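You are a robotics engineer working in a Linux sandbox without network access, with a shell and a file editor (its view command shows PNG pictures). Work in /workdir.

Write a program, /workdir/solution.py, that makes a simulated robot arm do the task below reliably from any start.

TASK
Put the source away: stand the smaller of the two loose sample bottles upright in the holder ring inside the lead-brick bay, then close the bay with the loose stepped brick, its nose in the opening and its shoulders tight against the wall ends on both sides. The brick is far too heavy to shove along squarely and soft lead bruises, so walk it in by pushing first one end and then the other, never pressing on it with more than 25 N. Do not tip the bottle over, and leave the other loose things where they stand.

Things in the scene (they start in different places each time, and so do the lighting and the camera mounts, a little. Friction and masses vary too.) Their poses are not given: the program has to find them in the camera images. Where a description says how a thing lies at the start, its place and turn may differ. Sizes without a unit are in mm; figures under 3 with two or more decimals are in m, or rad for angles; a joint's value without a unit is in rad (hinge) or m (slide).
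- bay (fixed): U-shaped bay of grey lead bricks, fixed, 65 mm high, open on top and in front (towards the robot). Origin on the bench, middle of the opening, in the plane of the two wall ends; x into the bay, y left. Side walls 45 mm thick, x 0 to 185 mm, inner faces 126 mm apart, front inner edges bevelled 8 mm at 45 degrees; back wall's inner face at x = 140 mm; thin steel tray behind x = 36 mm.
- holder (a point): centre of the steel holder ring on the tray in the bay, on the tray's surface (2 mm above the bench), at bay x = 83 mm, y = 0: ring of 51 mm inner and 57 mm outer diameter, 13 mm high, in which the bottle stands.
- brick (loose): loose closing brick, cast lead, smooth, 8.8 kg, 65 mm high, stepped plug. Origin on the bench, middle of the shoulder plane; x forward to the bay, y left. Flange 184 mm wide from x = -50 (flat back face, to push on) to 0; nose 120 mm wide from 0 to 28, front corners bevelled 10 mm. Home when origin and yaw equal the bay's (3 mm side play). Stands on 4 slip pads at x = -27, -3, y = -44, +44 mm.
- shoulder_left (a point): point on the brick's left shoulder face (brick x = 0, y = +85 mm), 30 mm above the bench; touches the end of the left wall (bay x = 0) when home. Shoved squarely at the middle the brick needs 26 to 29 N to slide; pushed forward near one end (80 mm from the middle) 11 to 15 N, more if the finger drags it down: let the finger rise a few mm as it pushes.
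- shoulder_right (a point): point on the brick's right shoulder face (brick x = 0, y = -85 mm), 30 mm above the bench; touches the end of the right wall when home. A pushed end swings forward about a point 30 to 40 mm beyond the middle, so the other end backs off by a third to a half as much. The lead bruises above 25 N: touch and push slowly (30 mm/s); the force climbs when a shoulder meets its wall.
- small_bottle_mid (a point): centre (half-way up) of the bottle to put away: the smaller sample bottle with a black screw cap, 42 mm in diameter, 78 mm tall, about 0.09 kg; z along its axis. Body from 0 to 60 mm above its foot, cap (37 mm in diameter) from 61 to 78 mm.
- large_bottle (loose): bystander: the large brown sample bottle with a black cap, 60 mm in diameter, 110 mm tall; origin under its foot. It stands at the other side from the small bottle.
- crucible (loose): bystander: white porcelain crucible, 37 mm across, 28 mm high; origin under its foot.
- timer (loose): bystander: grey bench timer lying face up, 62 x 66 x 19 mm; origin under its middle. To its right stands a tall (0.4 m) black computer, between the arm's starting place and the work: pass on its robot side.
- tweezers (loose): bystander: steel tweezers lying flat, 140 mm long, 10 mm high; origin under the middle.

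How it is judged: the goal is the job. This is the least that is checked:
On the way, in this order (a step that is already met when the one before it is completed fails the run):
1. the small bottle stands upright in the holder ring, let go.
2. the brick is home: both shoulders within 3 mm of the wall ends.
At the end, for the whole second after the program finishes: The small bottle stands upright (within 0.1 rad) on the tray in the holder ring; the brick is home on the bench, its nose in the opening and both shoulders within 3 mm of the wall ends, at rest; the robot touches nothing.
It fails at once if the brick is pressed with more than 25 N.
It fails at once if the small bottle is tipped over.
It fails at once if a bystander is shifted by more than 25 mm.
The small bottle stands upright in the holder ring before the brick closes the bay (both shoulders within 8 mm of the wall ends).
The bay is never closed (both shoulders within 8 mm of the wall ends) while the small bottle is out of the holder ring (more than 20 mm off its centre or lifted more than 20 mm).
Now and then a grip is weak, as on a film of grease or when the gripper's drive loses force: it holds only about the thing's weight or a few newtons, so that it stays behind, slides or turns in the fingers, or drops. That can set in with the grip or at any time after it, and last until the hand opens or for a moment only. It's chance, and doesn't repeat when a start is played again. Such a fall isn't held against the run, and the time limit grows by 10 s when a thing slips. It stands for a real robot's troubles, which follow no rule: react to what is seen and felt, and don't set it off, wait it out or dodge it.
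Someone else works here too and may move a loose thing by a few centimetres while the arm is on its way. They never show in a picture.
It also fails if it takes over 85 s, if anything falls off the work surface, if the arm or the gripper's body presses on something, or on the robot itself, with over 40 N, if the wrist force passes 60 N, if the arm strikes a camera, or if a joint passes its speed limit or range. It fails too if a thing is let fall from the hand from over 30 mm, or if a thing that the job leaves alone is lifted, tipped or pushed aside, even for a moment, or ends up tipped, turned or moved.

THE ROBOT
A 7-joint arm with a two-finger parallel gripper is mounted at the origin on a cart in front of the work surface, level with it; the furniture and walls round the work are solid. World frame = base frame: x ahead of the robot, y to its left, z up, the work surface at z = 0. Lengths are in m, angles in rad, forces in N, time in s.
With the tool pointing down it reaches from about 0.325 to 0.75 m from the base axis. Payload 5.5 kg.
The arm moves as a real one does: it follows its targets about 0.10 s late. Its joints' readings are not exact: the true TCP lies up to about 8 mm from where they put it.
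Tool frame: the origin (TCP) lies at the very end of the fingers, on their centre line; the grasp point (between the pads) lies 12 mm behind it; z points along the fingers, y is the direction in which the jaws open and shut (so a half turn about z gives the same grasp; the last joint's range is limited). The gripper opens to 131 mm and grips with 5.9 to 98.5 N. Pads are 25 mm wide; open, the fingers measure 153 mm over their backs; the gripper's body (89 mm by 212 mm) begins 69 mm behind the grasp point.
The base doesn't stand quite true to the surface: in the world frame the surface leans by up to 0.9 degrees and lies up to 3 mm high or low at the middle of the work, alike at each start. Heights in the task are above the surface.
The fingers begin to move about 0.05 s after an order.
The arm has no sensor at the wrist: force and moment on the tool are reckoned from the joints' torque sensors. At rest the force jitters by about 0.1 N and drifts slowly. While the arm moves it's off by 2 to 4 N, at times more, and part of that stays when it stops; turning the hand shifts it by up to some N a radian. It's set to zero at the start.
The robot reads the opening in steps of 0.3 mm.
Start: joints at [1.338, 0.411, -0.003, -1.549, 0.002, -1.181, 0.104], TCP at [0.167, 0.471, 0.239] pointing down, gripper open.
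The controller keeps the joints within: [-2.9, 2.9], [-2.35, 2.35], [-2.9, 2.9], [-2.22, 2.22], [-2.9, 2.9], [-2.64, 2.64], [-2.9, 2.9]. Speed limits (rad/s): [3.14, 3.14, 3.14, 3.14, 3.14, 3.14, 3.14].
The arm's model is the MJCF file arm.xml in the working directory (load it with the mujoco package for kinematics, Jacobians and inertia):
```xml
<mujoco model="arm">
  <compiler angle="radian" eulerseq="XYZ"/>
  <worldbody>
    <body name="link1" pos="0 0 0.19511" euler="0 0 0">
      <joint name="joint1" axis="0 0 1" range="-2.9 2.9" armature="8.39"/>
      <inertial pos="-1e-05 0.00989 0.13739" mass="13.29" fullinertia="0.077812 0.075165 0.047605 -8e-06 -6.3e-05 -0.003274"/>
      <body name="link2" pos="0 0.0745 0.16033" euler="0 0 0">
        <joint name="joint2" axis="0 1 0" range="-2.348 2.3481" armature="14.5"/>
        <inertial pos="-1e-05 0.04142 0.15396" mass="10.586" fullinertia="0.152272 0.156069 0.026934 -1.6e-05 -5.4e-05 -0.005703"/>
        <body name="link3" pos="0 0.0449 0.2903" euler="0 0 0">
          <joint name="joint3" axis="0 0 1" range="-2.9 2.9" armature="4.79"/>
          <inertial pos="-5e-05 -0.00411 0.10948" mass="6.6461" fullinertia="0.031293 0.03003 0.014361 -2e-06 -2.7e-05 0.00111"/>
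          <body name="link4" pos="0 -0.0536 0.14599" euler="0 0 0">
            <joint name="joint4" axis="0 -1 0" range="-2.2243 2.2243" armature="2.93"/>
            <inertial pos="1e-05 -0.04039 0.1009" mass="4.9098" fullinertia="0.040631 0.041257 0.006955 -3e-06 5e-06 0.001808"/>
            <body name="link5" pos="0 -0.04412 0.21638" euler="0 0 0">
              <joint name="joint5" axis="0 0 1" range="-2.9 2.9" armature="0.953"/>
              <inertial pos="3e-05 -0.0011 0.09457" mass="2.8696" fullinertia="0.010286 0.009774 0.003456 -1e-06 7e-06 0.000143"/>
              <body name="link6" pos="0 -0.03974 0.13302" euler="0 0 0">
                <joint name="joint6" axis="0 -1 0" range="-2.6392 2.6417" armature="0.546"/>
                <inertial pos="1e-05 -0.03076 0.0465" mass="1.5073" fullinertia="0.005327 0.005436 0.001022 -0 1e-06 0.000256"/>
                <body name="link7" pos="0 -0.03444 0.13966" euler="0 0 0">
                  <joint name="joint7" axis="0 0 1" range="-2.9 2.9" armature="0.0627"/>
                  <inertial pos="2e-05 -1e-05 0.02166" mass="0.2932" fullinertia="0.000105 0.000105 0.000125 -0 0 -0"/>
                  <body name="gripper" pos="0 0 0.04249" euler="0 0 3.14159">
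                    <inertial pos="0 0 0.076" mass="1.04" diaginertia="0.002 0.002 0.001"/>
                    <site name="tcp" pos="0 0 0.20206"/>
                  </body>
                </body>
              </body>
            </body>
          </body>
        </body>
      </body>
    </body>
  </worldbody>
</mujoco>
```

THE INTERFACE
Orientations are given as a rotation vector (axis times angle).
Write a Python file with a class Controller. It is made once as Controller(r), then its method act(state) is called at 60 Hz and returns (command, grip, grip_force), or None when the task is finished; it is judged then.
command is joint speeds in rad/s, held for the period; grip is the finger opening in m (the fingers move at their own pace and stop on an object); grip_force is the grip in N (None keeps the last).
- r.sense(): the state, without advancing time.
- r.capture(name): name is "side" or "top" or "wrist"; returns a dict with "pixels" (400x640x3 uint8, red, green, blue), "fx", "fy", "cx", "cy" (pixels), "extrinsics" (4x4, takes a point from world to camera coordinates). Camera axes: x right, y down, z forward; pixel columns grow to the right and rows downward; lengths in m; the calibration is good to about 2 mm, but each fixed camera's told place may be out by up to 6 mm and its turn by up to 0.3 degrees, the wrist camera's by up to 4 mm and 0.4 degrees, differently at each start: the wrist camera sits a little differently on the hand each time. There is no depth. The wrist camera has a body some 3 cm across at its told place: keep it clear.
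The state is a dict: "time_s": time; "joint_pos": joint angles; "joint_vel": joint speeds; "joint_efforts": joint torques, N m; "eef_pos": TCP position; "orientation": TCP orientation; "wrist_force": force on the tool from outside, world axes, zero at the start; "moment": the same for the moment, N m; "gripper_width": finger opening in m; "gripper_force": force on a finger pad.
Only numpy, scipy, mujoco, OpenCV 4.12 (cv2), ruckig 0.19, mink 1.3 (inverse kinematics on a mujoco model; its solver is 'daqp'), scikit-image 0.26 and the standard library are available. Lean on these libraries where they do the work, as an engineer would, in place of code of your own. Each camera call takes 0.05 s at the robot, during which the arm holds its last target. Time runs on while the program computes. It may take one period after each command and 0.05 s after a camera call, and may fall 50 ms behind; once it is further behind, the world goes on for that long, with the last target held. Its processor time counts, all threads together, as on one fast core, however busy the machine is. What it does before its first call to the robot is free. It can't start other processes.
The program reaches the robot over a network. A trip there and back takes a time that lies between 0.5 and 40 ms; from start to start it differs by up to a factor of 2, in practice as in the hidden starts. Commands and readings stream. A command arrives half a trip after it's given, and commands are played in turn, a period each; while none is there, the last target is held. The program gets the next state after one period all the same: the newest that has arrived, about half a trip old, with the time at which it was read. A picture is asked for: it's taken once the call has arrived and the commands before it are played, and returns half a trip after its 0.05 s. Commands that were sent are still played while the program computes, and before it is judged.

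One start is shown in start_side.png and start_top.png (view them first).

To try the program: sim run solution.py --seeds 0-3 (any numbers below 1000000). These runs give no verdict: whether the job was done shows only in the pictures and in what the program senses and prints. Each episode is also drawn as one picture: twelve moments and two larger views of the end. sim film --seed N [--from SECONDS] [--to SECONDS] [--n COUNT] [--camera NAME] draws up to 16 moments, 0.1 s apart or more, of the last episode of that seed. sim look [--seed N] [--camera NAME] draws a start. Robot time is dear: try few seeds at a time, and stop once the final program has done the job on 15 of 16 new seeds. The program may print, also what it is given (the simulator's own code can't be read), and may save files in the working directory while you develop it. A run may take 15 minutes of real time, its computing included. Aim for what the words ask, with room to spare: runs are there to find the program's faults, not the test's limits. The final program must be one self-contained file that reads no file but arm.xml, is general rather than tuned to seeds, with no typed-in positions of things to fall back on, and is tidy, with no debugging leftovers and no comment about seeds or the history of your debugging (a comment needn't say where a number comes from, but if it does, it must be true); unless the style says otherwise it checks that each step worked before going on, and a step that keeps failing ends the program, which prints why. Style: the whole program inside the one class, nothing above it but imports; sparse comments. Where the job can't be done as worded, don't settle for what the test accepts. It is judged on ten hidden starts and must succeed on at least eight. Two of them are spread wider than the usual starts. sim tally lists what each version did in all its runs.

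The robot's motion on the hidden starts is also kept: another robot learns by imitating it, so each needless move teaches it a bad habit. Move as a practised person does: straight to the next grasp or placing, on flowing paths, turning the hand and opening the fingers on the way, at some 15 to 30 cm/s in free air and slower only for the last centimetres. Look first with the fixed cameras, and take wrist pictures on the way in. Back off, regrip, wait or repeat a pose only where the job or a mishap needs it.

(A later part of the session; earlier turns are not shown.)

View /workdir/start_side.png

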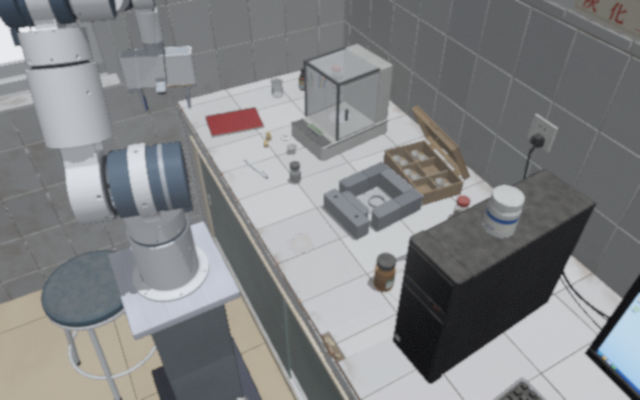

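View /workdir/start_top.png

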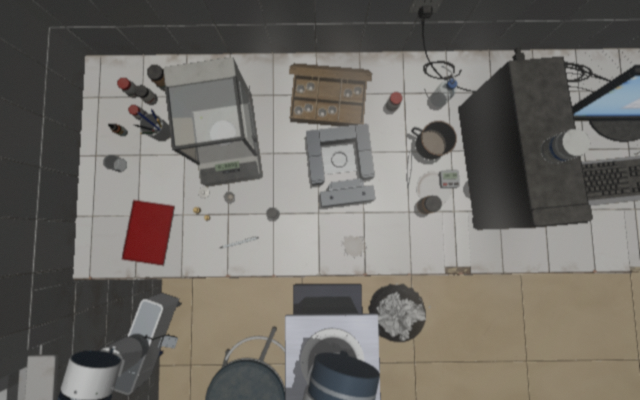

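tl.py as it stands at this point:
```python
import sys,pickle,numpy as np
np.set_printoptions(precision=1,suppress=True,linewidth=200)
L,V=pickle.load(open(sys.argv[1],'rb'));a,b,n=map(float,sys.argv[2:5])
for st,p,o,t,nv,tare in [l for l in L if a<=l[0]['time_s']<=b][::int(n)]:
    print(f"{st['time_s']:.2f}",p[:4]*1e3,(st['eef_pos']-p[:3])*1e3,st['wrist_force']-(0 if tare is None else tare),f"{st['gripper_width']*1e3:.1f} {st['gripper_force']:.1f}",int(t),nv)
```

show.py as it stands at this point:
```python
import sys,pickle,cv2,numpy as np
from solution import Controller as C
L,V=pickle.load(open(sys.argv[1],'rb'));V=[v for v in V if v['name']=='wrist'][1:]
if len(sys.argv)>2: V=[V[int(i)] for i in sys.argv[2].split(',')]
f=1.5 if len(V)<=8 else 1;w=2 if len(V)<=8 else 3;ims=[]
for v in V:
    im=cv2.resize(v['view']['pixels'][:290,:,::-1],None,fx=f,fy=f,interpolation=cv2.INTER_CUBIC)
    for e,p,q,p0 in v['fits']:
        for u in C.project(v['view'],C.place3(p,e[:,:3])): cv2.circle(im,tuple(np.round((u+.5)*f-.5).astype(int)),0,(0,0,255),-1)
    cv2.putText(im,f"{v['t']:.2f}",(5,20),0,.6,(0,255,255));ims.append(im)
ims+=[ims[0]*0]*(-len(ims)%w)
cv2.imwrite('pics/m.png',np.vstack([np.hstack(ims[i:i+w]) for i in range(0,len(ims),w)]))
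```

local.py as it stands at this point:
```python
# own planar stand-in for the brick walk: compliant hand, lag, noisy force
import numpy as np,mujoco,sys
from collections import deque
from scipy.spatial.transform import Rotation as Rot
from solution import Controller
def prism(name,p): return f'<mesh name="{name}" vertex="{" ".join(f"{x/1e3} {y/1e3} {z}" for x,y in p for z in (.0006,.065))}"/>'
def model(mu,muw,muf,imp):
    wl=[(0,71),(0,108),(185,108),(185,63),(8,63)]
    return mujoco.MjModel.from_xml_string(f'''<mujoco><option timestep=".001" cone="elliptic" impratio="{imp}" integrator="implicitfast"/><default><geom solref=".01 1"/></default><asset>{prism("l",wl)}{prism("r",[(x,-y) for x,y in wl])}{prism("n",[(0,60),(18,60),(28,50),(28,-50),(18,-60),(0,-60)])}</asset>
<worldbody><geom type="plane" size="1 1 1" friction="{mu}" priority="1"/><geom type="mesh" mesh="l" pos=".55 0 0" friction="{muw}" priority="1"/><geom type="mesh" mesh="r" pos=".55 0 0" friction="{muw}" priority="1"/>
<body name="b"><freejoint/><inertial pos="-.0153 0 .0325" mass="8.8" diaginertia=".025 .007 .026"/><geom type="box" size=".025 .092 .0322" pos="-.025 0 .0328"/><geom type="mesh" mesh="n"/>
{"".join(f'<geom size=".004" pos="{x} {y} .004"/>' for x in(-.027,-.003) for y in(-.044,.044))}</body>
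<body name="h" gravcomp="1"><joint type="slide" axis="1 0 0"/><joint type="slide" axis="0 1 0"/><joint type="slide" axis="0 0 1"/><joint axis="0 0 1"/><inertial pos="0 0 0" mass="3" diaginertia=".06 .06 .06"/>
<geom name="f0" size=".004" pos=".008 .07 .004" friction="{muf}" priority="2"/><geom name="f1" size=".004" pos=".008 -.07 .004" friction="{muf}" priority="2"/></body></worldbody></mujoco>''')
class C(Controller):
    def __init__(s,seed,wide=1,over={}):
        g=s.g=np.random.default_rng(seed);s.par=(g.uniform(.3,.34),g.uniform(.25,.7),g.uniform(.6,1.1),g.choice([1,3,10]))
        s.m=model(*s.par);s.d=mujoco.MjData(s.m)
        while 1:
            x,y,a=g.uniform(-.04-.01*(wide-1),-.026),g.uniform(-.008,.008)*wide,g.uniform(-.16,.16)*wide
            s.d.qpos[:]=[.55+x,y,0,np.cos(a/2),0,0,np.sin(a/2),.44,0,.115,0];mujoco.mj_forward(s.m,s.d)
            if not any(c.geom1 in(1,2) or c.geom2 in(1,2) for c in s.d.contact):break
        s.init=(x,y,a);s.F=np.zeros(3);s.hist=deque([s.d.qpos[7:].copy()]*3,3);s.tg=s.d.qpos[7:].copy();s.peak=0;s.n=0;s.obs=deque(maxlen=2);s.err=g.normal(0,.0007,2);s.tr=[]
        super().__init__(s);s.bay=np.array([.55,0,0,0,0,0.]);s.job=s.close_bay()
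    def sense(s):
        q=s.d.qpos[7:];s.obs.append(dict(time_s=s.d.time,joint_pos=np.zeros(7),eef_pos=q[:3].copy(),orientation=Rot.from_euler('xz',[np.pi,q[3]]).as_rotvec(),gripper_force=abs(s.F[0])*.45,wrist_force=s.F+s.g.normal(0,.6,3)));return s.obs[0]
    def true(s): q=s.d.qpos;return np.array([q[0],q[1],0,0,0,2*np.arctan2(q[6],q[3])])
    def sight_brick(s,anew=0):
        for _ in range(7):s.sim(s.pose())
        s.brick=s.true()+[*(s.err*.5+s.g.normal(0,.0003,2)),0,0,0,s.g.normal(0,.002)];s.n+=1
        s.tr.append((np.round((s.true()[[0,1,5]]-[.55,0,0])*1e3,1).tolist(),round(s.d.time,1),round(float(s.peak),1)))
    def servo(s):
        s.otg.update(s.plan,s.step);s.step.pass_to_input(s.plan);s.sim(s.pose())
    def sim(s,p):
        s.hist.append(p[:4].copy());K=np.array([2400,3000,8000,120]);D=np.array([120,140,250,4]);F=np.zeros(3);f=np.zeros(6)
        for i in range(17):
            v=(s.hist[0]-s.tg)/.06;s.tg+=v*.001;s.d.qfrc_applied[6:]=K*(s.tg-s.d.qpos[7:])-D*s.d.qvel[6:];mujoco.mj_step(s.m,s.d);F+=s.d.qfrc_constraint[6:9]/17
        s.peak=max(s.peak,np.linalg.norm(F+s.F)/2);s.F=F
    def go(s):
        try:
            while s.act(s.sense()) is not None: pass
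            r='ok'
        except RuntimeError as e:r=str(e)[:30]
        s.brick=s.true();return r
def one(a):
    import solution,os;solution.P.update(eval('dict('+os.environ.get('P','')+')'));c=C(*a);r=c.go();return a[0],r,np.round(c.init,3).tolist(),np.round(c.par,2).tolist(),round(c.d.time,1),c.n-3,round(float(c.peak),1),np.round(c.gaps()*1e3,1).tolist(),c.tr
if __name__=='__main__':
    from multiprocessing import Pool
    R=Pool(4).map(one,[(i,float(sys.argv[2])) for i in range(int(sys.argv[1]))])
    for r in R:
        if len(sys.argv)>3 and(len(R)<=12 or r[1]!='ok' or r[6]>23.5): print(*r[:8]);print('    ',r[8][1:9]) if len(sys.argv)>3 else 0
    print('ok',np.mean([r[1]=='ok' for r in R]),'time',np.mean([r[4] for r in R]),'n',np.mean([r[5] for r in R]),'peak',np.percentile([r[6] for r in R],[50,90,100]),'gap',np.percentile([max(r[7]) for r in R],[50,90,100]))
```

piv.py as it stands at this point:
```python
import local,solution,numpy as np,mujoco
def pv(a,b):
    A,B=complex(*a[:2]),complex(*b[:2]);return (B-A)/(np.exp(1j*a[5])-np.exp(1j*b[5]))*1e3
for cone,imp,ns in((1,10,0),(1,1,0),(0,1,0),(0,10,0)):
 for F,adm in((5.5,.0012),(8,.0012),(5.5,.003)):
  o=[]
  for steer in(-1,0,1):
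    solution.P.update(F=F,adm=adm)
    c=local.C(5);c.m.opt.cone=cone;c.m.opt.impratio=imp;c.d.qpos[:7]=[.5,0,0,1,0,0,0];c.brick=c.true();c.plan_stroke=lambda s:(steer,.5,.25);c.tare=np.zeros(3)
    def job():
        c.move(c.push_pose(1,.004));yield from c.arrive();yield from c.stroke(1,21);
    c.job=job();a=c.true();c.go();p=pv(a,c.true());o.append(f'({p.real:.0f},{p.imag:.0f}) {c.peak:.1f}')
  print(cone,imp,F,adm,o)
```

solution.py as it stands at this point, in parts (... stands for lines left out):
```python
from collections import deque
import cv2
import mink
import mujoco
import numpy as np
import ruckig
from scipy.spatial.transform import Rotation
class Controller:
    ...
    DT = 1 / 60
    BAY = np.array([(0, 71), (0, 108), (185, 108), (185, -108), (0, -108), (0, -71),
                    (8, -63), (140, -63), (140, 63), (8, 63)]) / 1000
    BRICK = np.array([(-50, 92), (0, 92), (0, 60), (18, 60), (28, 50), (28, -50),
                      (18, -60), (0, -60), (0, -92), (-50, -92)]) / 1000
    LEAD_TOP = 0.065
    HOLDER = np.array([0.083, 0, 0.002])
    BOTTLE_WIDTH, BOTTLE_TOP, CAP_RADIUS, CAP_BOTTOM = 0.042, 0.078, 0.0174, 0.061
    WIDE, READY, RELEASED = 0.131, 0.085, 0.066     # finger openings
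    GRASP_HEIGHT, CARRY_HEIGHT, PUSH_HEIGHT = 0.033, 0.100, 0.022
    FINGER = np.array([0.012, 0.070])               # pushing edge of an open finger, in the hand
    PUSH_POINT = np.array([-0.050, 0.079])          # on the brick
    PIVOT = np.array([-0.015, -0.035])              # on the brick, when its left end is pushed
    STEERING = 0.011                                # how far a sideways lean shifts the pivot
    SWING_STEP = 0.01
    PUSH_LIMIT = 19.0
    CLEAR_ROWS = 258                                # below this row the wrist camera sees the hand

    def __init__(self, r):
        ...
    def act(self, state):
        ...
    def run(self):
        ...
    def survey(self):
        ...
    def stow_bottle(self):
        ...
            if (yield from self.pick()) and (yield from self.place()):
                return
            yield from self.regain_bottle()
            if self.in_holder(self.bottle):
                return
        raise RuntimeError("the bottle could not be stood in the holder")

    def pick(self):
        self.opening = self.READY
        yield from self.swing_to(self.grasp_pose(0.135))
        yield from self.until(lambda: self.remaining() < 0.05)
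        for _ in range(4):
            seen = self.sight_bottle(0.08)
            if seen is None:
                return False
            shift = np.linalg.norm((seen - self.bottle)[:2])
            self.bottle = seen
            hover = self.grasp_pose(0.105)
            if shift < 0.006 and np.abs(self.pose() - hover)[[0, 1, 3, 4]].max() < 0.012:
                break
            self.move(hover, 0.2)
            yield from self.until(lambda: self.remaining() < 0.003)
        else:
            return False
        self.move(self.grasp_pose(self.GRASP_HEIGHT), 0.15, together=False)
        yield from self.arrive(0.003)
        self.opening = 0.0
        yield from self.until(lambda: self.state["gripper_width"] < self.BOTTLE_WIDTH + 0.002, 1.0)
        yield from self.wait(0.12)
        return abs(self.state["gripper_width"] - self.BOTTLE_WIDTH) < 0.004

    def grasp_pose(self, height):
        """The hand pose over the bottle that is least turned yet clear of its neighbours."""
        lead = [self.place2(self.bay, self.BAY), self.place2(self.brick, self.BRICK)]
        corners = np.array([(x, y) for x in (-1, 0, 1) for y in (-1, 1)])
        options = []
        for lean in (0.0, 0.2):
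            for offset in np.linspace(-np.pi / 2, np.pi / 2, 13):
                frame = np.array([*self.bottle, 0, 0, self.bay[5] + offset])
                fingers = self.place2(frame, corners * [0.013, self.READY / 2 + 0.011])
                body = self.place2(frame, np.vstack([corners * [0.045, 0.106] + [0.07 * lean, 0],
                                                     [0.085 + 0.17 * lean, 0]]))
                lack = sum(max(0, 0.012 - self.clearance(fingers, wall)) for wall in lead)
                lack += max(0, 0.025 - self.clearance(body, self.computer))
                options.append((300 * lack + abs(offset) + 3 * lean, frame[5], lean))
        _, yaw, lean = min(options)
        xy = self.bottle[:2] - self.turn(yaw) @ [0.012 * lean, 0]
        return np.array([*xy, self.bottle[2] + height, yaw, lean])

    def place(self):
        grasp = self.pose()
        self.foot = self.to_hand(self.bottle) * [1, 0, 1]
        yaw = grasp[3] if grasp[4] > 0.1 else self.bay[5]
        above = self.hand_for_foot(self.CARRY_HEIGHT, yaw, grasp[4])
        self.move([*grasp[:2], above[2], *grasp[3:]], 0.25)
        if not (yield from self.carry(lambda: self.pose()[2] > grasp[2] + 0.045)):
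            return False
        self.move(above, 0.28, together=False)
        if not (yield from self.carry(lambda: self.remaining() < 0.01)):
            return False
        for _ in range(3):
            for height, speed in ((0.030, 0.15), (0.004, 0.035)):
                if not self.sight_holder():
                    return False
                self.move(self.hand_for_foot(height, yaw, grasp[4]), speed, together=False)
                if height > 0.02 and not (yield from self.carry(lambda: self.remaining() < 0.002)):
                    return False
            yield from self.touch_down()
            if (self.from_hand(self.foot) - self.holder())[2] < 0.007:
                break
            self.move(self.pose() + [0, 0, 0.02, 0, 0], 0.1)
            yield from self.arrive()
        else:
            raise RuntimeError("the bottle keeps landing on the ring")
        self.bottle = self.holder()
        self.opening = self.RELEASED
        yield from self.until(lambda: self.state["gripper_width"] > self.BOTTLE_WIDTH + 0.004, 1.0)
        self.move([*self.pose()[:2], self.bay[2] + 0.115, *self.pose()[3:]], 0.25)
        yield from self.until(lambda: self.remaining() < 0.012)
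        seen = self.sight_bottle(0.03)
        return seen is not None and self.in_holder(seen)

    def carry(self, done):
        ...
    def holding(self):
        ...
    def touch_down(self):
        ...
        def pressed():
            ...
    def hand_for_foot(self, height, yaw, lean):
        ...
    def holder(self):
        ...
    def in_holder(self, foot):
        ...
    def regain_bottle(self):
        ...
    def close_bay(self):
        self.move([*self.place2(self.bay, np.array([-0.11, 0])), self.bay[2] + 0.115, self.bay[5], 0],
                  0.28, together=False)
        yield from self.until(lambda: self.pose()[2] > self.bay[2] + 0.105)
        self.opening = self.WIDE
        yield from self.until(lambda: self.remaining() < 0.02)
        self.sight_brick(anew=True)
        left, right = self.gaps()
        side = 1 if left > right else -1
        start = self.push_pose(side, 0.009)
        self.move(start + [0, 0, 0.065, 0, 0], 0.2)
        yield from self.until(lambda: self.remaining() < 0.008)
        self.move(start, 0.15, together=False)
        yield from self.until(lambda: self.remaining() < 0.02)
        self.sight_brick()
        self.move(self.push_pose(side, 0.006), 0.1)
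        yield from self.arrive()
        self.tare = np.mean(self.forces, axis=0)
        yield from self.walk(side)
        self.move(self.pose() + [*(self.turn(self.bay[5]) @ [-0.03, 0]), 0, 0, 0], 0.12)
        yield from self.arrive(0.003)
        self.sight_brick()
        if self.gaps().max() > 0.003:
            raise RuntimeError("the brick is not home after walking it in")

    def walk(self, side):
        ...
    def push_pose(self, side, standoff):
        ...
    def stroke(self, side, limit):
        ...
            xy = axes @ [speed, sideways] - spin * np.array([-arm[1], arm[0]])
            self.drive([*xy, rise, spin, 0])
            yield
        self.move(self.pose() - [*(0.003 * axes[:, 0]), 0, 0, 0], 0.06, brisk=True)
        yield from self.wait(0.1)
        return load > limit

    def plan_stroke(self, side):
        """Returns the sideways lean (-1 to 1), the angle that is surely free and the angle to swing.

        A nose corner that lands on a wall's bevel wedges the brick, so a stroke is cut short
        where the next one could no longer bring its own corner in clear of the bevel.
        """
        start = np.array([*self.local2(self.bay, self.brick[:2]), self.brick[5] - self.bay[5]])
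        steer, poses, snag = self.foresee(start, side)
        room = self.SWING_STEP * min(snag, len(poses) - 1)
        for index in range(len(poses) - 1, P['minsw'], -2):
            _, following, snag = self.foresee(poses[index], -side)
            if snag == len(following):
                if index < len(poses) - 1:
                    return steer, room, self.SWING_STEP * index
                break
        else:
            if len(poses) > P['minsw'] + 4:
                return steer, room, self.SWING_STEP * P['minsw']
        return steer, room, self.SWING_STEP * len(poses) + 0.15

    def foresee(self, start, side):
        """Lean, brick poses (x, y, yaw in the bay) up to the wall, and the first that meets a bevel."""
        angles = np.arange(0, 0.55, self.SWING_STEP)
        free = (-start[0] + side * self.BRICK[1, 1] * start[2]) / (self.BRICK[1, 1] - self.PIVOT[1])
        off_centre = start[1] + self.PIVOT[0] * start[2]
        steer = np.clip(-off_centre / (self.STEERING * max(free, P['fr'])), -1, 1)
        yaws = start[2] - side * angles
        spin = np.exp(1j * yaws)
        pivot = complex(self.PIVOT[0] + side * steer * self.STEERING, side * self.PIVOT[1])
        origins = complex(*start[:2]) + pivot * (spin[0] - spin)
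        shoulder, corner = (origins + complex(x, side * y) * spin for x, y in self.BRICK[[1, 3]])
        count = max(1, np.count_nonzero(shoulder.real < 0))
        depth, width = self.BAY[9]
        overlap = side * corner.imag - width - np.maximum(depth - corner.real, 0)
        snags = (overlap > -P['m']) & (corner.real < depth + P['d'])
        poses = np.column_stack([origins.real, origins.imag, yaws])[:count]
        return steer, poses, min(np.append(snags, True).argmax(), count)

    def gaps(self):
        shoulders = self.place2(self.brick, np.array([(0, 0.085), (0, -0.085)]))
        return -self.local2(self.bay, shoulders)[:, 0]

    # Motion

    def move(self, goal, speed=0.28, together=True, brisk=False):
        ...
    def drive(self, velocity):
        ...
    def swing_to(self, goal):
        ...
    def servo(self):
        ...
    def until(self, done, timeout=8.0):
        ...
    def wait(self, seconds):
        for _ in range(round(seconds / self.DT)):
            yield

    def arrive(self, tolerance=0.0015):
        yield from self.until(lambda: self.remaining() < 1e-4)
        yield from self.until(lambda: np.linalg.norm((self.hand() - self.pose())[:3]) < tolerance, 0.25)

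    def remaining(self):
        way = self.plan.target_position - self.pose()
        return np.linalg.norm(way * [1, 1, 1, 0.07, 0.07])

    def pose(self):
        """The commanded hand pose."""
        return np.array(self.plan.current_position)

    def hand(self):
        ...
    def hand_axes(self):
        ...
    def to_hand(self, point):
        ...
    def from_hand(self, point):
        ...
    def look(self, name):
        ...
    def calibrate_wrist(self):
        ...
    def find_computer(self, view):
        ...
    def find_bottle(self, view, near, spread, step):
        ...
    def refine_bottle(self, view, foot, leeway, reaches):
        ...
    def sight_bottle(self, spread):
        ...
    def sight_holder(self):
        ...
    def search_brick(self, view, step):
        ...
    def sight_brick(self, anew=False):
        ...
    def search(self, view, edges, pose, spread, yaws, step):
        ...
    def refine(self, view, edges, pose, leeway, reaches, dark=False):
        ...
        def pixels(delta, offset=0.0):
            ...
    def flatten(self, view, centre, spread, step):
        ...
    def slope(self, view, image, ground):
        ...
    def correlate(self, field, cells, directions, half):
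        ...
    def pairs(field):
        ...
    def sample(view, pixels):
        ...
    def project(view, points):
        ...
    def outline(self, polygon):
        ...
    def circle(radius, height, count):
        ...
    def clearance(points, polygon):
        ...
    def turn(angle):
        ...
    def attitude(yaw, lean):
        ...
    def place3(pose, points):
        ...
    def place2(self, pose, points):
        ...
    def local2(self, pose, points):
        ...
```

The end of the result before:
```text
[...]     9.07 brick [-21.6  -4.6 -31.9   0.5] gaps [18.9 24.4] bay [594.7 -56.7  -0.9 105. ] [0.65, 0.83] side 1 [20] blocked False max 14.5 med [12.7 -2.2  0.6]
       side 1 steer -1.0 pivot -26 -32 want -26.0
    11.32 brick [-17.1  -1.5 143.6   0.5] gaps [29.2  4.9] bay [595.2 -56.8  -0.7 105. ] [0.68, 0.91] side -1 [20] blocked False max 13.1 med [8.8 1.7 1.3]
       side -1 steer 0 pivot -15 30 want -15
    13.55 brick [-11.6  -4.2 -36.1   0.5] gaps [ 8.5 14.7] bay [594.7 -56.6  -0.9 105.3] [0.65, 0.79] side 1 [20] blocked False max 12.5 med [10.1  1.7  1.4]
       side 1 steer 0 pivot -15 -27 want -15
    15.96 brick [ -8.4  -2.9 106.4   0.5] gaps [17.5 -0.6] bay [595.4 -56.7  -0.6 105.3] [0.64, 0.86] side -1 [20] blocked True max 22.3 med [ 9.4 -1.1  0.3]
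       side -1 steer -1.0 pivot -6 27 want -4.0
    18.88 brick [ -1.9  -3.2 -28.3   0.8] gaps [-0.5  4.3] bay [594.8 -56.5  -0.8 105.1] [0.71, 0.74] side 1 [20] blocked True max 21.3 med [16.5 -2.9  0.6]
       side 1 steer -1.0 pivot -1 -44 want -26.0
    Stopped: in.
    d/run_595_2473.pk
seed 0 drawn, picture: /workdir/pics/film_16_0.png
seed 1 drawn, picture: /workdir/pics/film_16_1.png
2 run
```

```bash
cd /workdir; export OMP_NUM_THREADS=1; python - <<'E'
s=open('solution.py').read()
a=s.index("    def plan_stroke(self");b=s.index("    def gaps(self):")
s=s[:a]+'''    def plan_stroke(self, side):
        """Returns the sideways lean (-1 to 1), the angle that is surely free and the angle to swing.

        A nose corner that lands on a wall's bevel wedges the brick, so a stroke is cut short
        where the next one could no longer bring its own corner in clear of the bevel.
        """
        start = np.array([*self.local2(self.bay, self.brick[:2]), self.brick[5] - self.bay[5]])
        steer, poses, snag = self.foresee(start, side)
        room = self.SWING_STEP * min(snag, len(poses) - 1)
        last = index = len(poses) - 1
        while index > P['minsw']:
            _, following, snag = self.foresee(poses[index], -side)
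            if snag == len(following):
                break
            index -= 1
        return steer, room, self.SWING_STEP * index + (0.15 if index > last - P['near'] else 0)

    def foresee(self, start, side):
        """Lean, brick poses (x, y, yaw in the bay) up to the wall, and the first that meets a bevel."""
        angles = np.arange(0, 0.55, self.SWING_STEP)
        free = (-start[0] + side * self.BRICK[1, 1] * start[2]) / (self.BRICK[1, 1] - self.PIVOT[1])
        off_centre = start[1] + self.PIVOT[0] * start[2]
        steer = np.clip(-off_centre / (P['st'] * max(free, P['fr'])), -1, 1)
        yaws = start[2] - side * angles
        spin = np.exp(1j * yaws)
        pivot = complex(self.PIVOT[0] + side * steer * P['st'], side * self.PIVOT[1])
        origins = complex(*start[:2]) + pivot * (spin[0] - spin)
        shoulder, corner = (origins + complex(x, side * y) * spin for x, y in self.BRICK[[1, 3]])
        count = max(1, np.count_nonzero(shoulder.real < 0))
        depth, width = self.BAY[9]
        overlap = side * corner.imag - width - np.maximum(depth - corner.real, 0)
        snags = (overlap > -P['m']) & (corner.real < depth + P['d'])
        poses = np.column_stack([origins.real, origins.imag, yaws])[:count]
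        return steer, poses, min(np.append(snags, True).argmax(), count)

'''+s[b:]
s=s.replace('''        left, right = self.gaps()
        side = 1 if left > right else -1
''','''        side = max((1, -1), key=lambda end: self.plan_stroke(end)[2])
''').replace("[-0.015, -0.035]","[-0.015, -0.033]").replace("P=dict(","P=dict(near=2,st=.006,")
open('solution.py','w').write(s)
s=open('local.py').read()
s=s.replace("muf,imp):","muf,imp,py):").replace("for x in(-.027,-.003) for y in(-.044,.044)","for x in(-.031,.001) for y in(-py,py)").replace("g.choice([1,3,10]))","g.choice([3,10]),g.uniform(.030,.038))").replace("g.uniform(.3,.34)","g.uniform(.31,.38)")
open('local.py','w').write(s)
E
sed -i 's/((1,10,0),(1,1,0),(0,1,0),(0,10,0))/((1,10,0),)/' piv.py; python piv.py
for p in "" m=.0025 m=.001 st=.004 st=.008 F=7 d=.001 d=.003 minsw=3 minsw=10 adm=.002 fr=.08; do echo $p; P=$p python local.py 120 1;P=$p python local.py 120 1.5; done
```

```text
1 10 5.5 0.0012 ['(-19,-28) 14.2', '(-13,-25) 11.9', '(-6,-21) 11.6']
1 10 8 0.0012 ['(-21,-28) 15.4', '(-13,-25) 11.9', '(-6,-20) 11.5']
1 10 5.5 0.003 ['(-19,-28) 15.3', '(-13,-26) 11.9', '(-7,-20) 11.6']

ok 1.0 time 18.282499999999995 n 7.0 peak [20.5 20.8 21.1] gap [1.  1.5 1.9]
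ok 0.9583333333333334 time 19.980000000000004 n 7.841666666666667 peak [20.5 20.9 22.7] gap [ 1.   1.6 24. ]
m=.0025
ok 1.0 time 19.074166666666667 n 7.616666666666666 peak [20.5  20.71 21.1 ] gap [1.  1.4 1.8]
ok 0.9666666666666667 time 20.65583333333333 n 8.316666666666666 peak [20.5 20.9 22.7] gap [ 1.   1.4 21.2]
m=.001
ok 0.9833333333333333 time 18.273333333333333 n 7.008333333333334 peak [20.6 20.8 22.4] gap [ 1.    1.41 18.  ]
ok 0.9666666666666667 time 19.705000000000002 n 7.666666666666667 peak [20.6 20.8 22.7] gap [ 1.1  1.6 24.2]
st=.004
ok 0.9916666666666667 time 18.576666666666664 n 7.225 peak [20.5 20.7 22.8] gap [ 1.   1.4 13.1]
ok 0.9666666666666667 time 20.074166666666667 n 7.941666666666666 peak [20.55 20.9  22.7 ] gap [ 1.   1.4 24. ]
st=.008
ok 0.9666666666666667 time 18.500833333333333 n 7.108333333333333 peak [20.6 20.8 23. ] gap [ 1.   1.5 16.4]
ok 0.9333333333333333 time 19.9125 n 7.741666666666666 peak [20.6 21.  24.2] gap [ 1.   1.6 24.2]
F=7
ok 1.0 time 18.329166666666666 n 7.0 peak [20.5 20.8 21.1] gap [1.  1.4 1.8]
ok 0.975 time 19.7675 n 7.591666666666667 peak [20.5 20.9 25.1] gap [ 1.   1.6 21. ]
d=.001
ok 0.9916666666666667 time 18.276666666666664 n 6.975 peak [20.55 20.8  22.3 ] gap [ 1.    1.51 13.7 ]
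ok 0.9166666666666666 time 20.101666666666667 n 7.883333333333334 peak [20.55 21.11 22.9 ] gap [ 1.05  1.8  24.  ]
d=.003
ok 1.0 time 18.3325 n 7.05 peak [20.6 20.8 21. ] gap [1.  1.4 1.9]
ok 0.975 time 19.98166666666667 n 7.858333333333333 peak [20.5  20.81 22.7 ] gap [ 1.   1.6 24. ]
minsw=3
ok 1.0 time 18.282499999999995 n 7.0 peak [20.5 20.8 21.1] gap [1.  1.5 1.9]
ok 0.9583333333333334 time 19.888333333333332 n 7.8 peak [20.5 20.9 22.7] gap [ 1.    1.51 21.4 ]
minsw=10
ok 1.0 time 18.269166666666667 n 6.991666666666666 peak [20.5 20.8 21.1] gap [1.  1.5 1.9]
ok 0.95 time 19.639166666666664 n 7.633333333333334 peak [20.5 20.9 23.1] gap [ 1.   1.6 24.7]
adm=.002
ok 1.0 time 18.31 n 6.966666666666667 peak [20.5 20.7 21.1] gap [1.  1.3 1.8]
ok 0.95 time 19.907499999999995 n 7.733333333333333 peak [20.5  20.81 22.5 ] gap [ 1.   1.6 21.2]
fr=.08
ok 1.0 time 18.296666666666667 n 7.025 peak [20.5 20.8 21.1] gap [1.  1.3 1.8]
ok 0.9583333333333334 time 20.020833333333332 n 7.875 peak [20.5 20.9 22.7] gap [ 1.    1.51 24.  ]
```

```bash
cd /workdir; export OMP_NUM_THREADS=1; python - <<'E'
s=open('solution.py').read()
import re
s=re.sub(r"P=dict\(.*\)\n","P=dict(near=2,st=.005,pre=.5,adm=.0016,F=6.5,minsw=6,fr=.12,m=.002,d=.003)\n",s)
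a=s.index("    def pick(self");b=s.index("    def grasp_pose(self")
s=s[:a]+'''    def pick(self):
        self.opening = self.READY
        yield from self.swing_to(self.grasp_pose(0.135))
        yield from self.until(lambda: self.remaining() < 0.055)
        for _ in range(4):
            seen = self.sight_bottle(0.08)
            if seen is None:
                return False
            self.bottle = seen
            hover = self.grasp_pose(self.BOTTLE_TOP + 0.014)
            if np.linalg.norm((hover - self.pose()) * [1, 1, 0, 0.07, 0.07]) < 0.008:
                break
            self.move(hover, 0.2)
            yield from self.until(lambda: self.remaining(height=False) < 0.003 and self.remaining() < 0.016)
        else:
            return False
        self.move(self.grasp_pose(self.GRASP_HEIGHT), 0.15, together=False)
        yield from self.arrive(0.003)
        self.opening = 0.0
        yield from self.until(lambda: self.state["gripper_width"] < self.BOTTLE_WIDTH + 0.002, 1.0)
        yield from self.wait(0.1)
        return abs(self.state["gripper_width"] - self.BOTTLE_WIDTH) < 0.004

'''+s[b:]
s=s.replace('''    def remaining(self):
        way = self.plan.target_position - self.pose()
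        return np.linalg.norm(way * [1, 1, 1, 0.07, 0.07])''','''    def remaining(self, height=True):
        way = self.plan.target_position - self.pose()
        return np.linalg.norm(way * [1, 1, height, 0.07, 0.07])''')
s=s.replace("((0.030, 0.15), (0.004, 0.035))","((0.020, 0.15), (0.003, 0.04))").replace("if height > 0.02 and not (yield from self.carry(lambda: self.remaining() < 0.002))","if height > 0.01 and not (yield from self.carry(lambda: self.remaining() < 0.004))")
open('solution.py','w').write(s)
s=open('local.py').read()
s=s.replace("g.uniform(.030,.038)","g.uniform(.032,.042)")
open('local.py','w').write(s)
E
python local.py 200 1; python local.py 200 1.5
cat > exp3tail.py <<'E'
Dev=Controller
class Controller(Dev):
    def close_bay(s):
        yield from s.wait(.1)
    def regain_bottle(s):
        s.say('LOST');s.drive(np.zeros(5));yield from s.wait(.3);s.look('wrist');yield from s.wait(1.5);s.look('wrist');s.look('top');s.look('side');raise RuntimeError('lost')
E
cat solution.py devtail.py exp3tail.py > dev3.py; sim run dev3.py --seeds 2-9 | grep -v drawn
```

```text
ok 1.0 time 17.7085 n 6.845 peak [20.45 20.7  21.  ] gap [0.9 1.3 1.8]
ok 0.985 time 19.1275 n 7.505 peak [20.5 20.8 22.8] gap [ 1.    1.31 24.6 ]
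seed 2: ran (9.73 s, 0.07 s of it while the program computed)
  peaks (forces smoothed over 0.04 s; joint_speed as a share of its limit): {'wrist_N': 3.93, 'joint_speed': 0.27}; upsets: ['small_bottle was moved 19 mm at 3.4 s']
  printed:
    0.00 survey bay [ 598.1    0.4   -0.    -0.    -0.  -101.1] bottle [ 578. -348.    0.] mount [0.5 2.1 0. ]
    3.51 bottle [ 594.7 -357.    -2.4] [0.87] hand [ 538.6 -270.6  147.3]
    4.06 bottle [ 595.5 -356.5   -6.2] [0.93] hand [ 580.6 -347.6  102.8]
    5.88 LOST
    Stopped: lost.
    d/run_598_9332.pk
seed 3: ran (10.47 s, 0.07 s of it while the program computed)
  peaks (forces smoothed over 0.04 s; joint_speed as a share of its limit): {'wrist_N': 6.14, 'joint_speed': 0.29}; upsets: ['small_bottle was moved 25 mm at 2.3 s']
  printed:
    0.00 survey bay [589.6   1.9   0.1   0.1  -0.1  23.4] bottle [ 464. -218.    0.] mount [ 0.5 -0.5  0. ]
    2.95 bottle [ 453.4 -191.2   -1.7] [1.0] hand [ 436.8 -139.9  150.8]
    3.65 bottle [ 454.  -191.4   -1.7] [0.97] hand [ 455.2 -205.1  103.4]
    6.50 holder True [672.3  17.9   4.2] [ 3.4 -7.8 15.7] foot [ 0.3  0.3 31.1] [0.81, 0.92]
    7.27 holder True [672.2  18.2   3.2] [ 5.7 -8.7 13.6] foot [ 0.9  0.2 29.9] [0.7, 0.96]
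    8.30 down [0.3 1.1 2.5]
    8.95 bottle [672.2  19.7   4.1] [0.94] hand [670.3  19.3  80.2]
    Done: the bottle is in the holder and the bay is closed.
    d/run_589_9333.pk
seed 4: ran (8.84 s, 0.07 s of it while the program computed)
  peaks (forces smoothed over 0.04 s; joint_speed as a share of its limit): {'wrist_N': 15.44, 'joint_speed': 0.2}
  printed:
    0.00 survey bay [ 613.3   16.9    0.1    0.    -0.3 -108.9] bottle [534. 278.   0.] mount [ 0.5 -1.6  0. ]
    1.71 bottle [535.4 286.6   4. ] [0.97] hand [460.6 317.1 157.1]
    2.09 bottle [536.9 286.    3. ] [1.0] hand [525.2 288.  132.2]
    4.97 holder True [700.7  15.1  -1.3] [   3.2   -3.4 -101.5] foot [ 0.4  0.2 33.2] [0.74, 0.96]
    5.76 holder True [700.9  14.9  -1. ] [   4.8   -2.9 -102.4] foot [ 0.7  0.2 33.2] [0.81, 1.0]
    6.69 down [0.3 1.3 3.7]
    7.33 bottle [700.1  16.7   0.2] [0.96] hand [699.2  16.6  76.8]
    Done: the bottle is in the holder and the bay is closed.
    d/run_618_9336.pk
seed 5: ran (10.5 s, 0.07 s of it while the program computed)
  peaks (forces smoothed over 0.04 s; joint_speed as a share of its limit): {'wrist_N': 11.75, 'joint_speed': 0.42}
  printed:
    0.00 survey bay [593.2 -48.8  -0.1   0.    0.  -54.5] bottle [ 550. -202.    0.] mount [ 1.1 -3.7  0. ]
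    2.99 bottle [ 553.2 -202.7   -2.7] [0.78] hand [ 506.5 -128.5  150.3]
    3.71 bottle [ 553.9 -202.3   -3.9] [0.95] hand [ 545.4 -201.8  104. ]
    6.13 holder True [678.9 -45.7   1.2] [  2.3  -5.3 -59.4] foot [-0.7  0.1 31. ] [0.73, 0.92]
    6.90 holder True [678.6 -45.2   0.2] [  4.4  -5.2 -60.7] foot [-0.1  0.1 30.7] [0.84, 0.88]
    8.32 down [1.  0.4 1.2]
    8.98 bottle [679.2 -44.6  -0.2] [0.9] hand [677.8 -44.7  77.7]
    Done: the bottle is in the holder and the bay is closed.
    d/run_596_9337.pk
seed 6: ran (10.49 s, 0.07 s of it while the program computed)
  peaks (forces smoothed over 0.04 s; joint_speed as a share of its limit): {'wrist_N': 8.6, 'joint_speed': 0.22}
  printed:
    0.00 survey bay [573.3 -90.5   0.1  -0.   -0.2 -24.3] bottle [ 542. -286.    0.] mount [ 1.6 -0.5  0. ]
    3.29 bottle [ 544.1 -280.5   -0.6] [0.97] hand [ 503.7 -207.3  148.9]
    3.83 bottle [ 545.  -280.5   -0.1] [0.93] hand [ 534.5 -283.   108.4]
    6.47 holder True [655.7 -82.2   4.7] [  0.3  -5.5 -33.4] foot [-0.   0.5 31. ] [0.83, 0.96]
    7.23 holder True [655.5 -81.9   3.6] [  2.8  -4.9 -34.3] foot [ 0.6  0.5 30.4] [0.85, 1.0]
    8.28 down [0.4 1.5 2.6]
    8.95 bottle [655.5 -80.2   4.2] [0.92] hand [653.7 -79.9  79.1]
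    Done: the bottle is in the holder and the bay is closed.
    d/run_573_9371.pk
seed 7: ran (9.42 s, 0.07 s of it while the program computed)
  peaks (forces smoothed over 0.04 s; joint_speed as a share of its limit): {'wrist_N': 16.23, 'joint_speed': 0.21}
  printed:
    0.00 survey bay [492.3 -38.3   0.1  -0.   -0.2 -64.8] bottle [428. 162.   0.] mount [-0.5 -0.5  0. ]
    1.67 bottle [421.8 170.8   1.3] [0.93] hand [373.8 229.8 161.1]
    2.19 bottle [422.4 171.4   0.6] [1.0] hand [427.5 166.6 114. ]
    5.00 holder True [572.  -36.8   1.5] [  2.8  -1.2 -67.1] foot [ 0.7  0.1 31.2] [0.88, 0.92]
    5.78 holder True [572.3 -36.7   1.9] [  2.8  -0.9 -67.3] foot [ 1.2  0.2 30.3] [0.82, 0.96]
    7.21 down [ 0.2 -1.4  1. ]
    7.88 bottle [572.1 -37.8   1.9] [0.98] hand [568.4 -37.8  76.8]
    Done: the bottle is in the holder and the bay is closed.
    d/run_490_9374.pk
seed 8: ran (7.72 s, 0.07 s of it while the program computed)
  peaks (forces smoothed over 0.04 s; joint_speed as a share of its limit): {'wrist_N': 3.82, 'joint_speed': 0.22}; upsets: ['small_bottle was moved 16 mm at 3.6 s']
  printed:
    0.00 survey bay [575.5  19.8   0.2  -0.   -0.2  67. ] bottle [ 440. -440.    0.] mount [-1.1  0.5  0. ]
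    3.72 bottle None [0.18] hand [ 425.7 -354.3  148.3]
    3.72 LOST
    Stopped: lost.
    d/run_575_9378.pk
seed 9: ran (10.45 s, 0.07 s of it while the program computed)
  peaks (forces smoothed over 0.04 s; joint_speed as a share of its limit): {'wrist_N': 18.51, 'joint_speed': 0.23}; upsets: ['small_bottle was moved 22 mm at 3.1 s']
  printed:
    0.00 survey bay [618.1 -48.4   0.1  -0.   -0.1  63.8] bottle [ 582. -246.    0.] mount [1.1 0.  0. ]
    3.22 bottle [ 563.1 -257.9   -1. ] [1.0] hand [ 536.9 -172.1  148.8]
    3.76 bottle [ 563.9 -257.9   -0.6] [0.98] hand [ 569.4 -247.   109.1]
    6.50 holder True [697.2 -37.2   2.6] [ 2.9 -5.  62.2] foot [-0.1  1.3 31.2] [0.8, 0.96]
    7.28 holder True [696.  -37.7   1.7] [ 2.9 -8.6 61.7] foot [ 0.6  1.3 30.3] [0.85, 0.96]
    8.26 down [1.1 1.3 4.2]
    8.91 bottle [696.9 -36.2   5.5] [0.91] hand [694.6 -35.   75.9]
    Done: the bottle is in the holder and the bay is closed.
    d/run_613_9401.pk
8 run
```

```bash
cd /workdir; python tl.py d/run_598_9332.pk 3.9 6.4 3; python show.py d/run_598_9332.pk; cp pics/m.png pics/m2.png; python show.py d/run_575_9378.pk; python -c "
import cv2,numpy as np
cv2.imwrite('pics/m.png',np.vstack([cv2.imread('pics/m2.png'),cv2.imread('pics/m.png')]))"
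```

View /workdir/pics/m.png

```text
3.91 [ 582.  -349.7  106.1  -66.9] [-11.7   9.4  23.5] [-2.1 -1.8  2. ] 85.0 0.0 0 3
3.96 [ 586.5 -351.8   98.9  -76.2] [-12.4   7.5  21.8] [-1.8 -2.9  0.4] 85.0 0.0 0 3
4.01 [ 590.7 -353.9   93.7  -85.5] [-13.6   7.6  17.7] [-1.6 -2.4  0.1] 85.0 0.0 0 3
4.06 [ 593.5 -355.8   90.8  -94.6] [-12.9   8.2  12. ] [-1.2 -1.3 -0.5] 85.0 0.0 0 4
4.19 [ 594.6 -356.8   89.7 -102.6] [-4.5  4.6 -1.8] [-1.7 -1.3 -0.3] 85.0 0.0 0 4
4.24 [ 594.7 -357.    89.6 -109.2] [-3.2  3.9 -2.1] [-2.7 -0.6 -0.3] 85.0 0.0 0 4
4.29 [ 594.8 -356.9   89.4 -114.4] [-0.3  2.6  0. ] [-1.1 -1.1  0.6] 85.0 0.0 0 4
4.34 [ 594.8 -356.9   88.1 -118.2] [1.8 1.6 2.6] [ 0.8 -1.1  1. ] 85.0 0.0 0 4
4.39 [ 594.9 -356.9   84.8 -120.6] [2.2 1.  6.2] [ 0.8 -1.5  1.7] 85.0 0.0 0 4
4.44 [ 595.  -356.8   79.3 -121.7] [ 2.1  0.8 11.5] [ 0.2 -0.3  2.4] 85.0 0.0 0 4
4.49 [ 595.  -356.8   72.3 -121.4] [ 2.1  1.1 17.4] [-1.   0.7  0.8] 85.0 0.0 0 4
4.54 [ 595.1 -356.7   64.8 -119.6] [ 3.6  0.3 22.1] [-1.1 -1.4  3.8] 85.0 0.0 0 4
4.59 [ 595.1 -356.7   57.3 -116.5] [ 4.7 -0.6 24.3] [-1.  -1.8  1.8] 85.0 0.0 0 4
4.64 [ 595.2 -356.7   49.8 -112.5] [ 3.9 -0.3 23.6] [-0.4 -2.7  0.9] 85.0 0.0 0 4
4.69 [ 595.2 -356.6   42.4 -108.9] [ 2.4  0.8 21.6] [-1.7 -2.1  1. ] 85.0 0.0 0 4
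4.74 [ 595.3 -356.6   35.7 -106. ] [ 1.3  1.4 19.4] [-1.2 -0.7 -0.1] 85.0 0.0 0 4
4.79 [ 595.3 -356.6   30.7 -103.7] [ 0.8  1.5 16.3] [-0.3 -2.   0.5] 85.0 0.0 0 4
4.84 [ 595.4 -356.5   27.9 -102.2] [ 0.5  1.4 11.7] [-1.4 -1.8  0.7] 85.0 0.0 0 4
4.89 [ 595.5 -356.5   26.9 -101.3] [0.2 1.7 6.3] [-1.2 -1.7 -0.5] 85.0 0.0 0 4
4.94 [ 595.5 -356.5   26.8 -101.1] [-0.1  2.   1.6] [-1.4 -2.7 -0.1] 85.0 0.0 0 4
4.99 [ 595.5 -356.5   26.8 -101.1] [-0.1  2.3 -0.9] [-1.3 -0.4 -1.1] 85.0 0.0 0 4
5.04 [ 595.5 -356.5   26.8 -101.1] [ 0.2  1.9 -1.1] [-1.6 -0.8 -0.9] 84.1 0.0 0 4
5.09 [ 595.5 -356.5   26.8 -101.1] [ 0.9  1.1 -0.3] [-0.4 -2.   0.2] 77.2 0.0 0 4
5.14 [ 595.5 -356.5   26.8 -101.1] [ 0.9  0.9 -0.4] [-0.9 -2.4  0.7] 66.8 0.0 0 4
5.19 [ 595.5 -356.5   26.8 -101.1] [ 0.6  1.1 -1. ] [-1.2 -1.5  0.3] 55.9 0.0 0 4
5.24 [ 595.5 -356.5   26.8 -101.1] [ 0.4  0.9 -0.8] [-2.2 -1.4  0.9] 44.1 0.0 0 4
5.29 [ 595.5 -356.5   26.8 -101.1] [ 0.3  0.2 -0.5] [-1.4 -1.  -0.3] 41.5 15.0 0 4
5.34 [ 595.5 -356.5   26.8 -101.1] [-0.3 -0.  -0.8] [-1.9 -1.   5.3] 41.5 15.0 0 4
5.39 [ 595.5 -356.5   27.  -101.1] [-0.5 -0.2 -0.8] [-3.1 -1.2  0.1] 41.5 15.0 0 4
5.44 [ 595.5 -356.5   28.1 -101.1] [-0.7 -0.3 -2.1] [-2.5 -0.7  2.3] 41.5 15.0 0 4
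5.49 [ 595.5 -356.5   31.2 -101.1] [-0.7 -0.2 -5.2] [-2.6 -1.   1.6] 41.5 4.9 0 4
5.54 [ 595.5 -356.5   36.6 -101.1] [ -0.7  -0.2 -10.4] [-2.9 -1.   0.7] 41.8 3.0 0 4
5.59 [ 595.5 -356.5   44.2 -101.1] [ -0.4  -0.3 -16.7] [-1.7 -1.3 -1.6] 41.8 2.8 0 4
5.64 [ 595.5 -356.5   54.  -101.1] [ -1.2   0.1 -23.1] [-1.2 -0.8 -0.5] 41.5 2.8 0 4
5.69 [ 595.5 -356.5   65.6 -101.1] [ -2.9   1.  -29.2] [-1.9 -1.1 -1.2] 41.2 2.7 0 4
5.74 [ 595.5 -356.5   78.  -101.1] [ -3.2   1.1 -33.3] [-1.7 -1.4 -1.8] 36.9 2.3 0 4
5.79 [ 595.9 -356.1   90.7 -101.1] [ -2.8   0.3 -34.7] [-2.2 -0.7 -1.5] 36.9 2.7 0 4
5.84 [ 597.5 -354.4  102.8 -101.1] [ -3.5  -2.  -34.2] [-1.7 -2.1 -1. ] 36.6 2.8 0 4
5.89 [ 599.9 -351.   113.  -101.1] [ -5.2  -5.6 -31.3] [-1.4 -0.4 -0. ] 19.6 0.0 0 4
5.94 [ 601.2 -348.9  118.6 -101.1] [ -6.   -8.2 -23.6] [-0.4 -0.3  0.8] 6.9 0.0 0 4
5.99 [ 601.6 -348.5  119.5 -101.1] [ -5.2  -9.  -12.2] [-2.7 -2.   1.5] 2.3 0.0 0 4
6.04 [ 601.6 -348.5  119.5 -101.1] [-2.7 -7.6 -2.4] [-2.6 -1.4  1.6] 0.9 0.0 0 4
6.09 [ 601.6 -348.5  119.5 -101.1] [ 0.1 -5.   3. ] [ 0.  -0.3  2.5] 0.6 0.0 0 4
6.14 [ 601.6 -348.5  119.5 -101.1] [ 1.  -2.9  3.6] [ 0.3 -1.6  1.8] 0.6 0.0 0 4
6.28 [ 601.6 -348.5  119.5 -101.1] [-0.1 -1.8  3.3] [-0.4 -3.7 -0.2] 0.6 0.0 0 5
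6.33 [ 601.6 -348.5  119.5 -101.1] [ 0.4 -1.5  3.5] [ 0.3 -3.8  0.2] 0.6 0.0 0 5
6.38 [ 601.6 -348.5  119.5 -101.1] [ 0.1 -0.7  2.6] [-1.7 -2.  -0.9] 0.6 0.0 0 5
```

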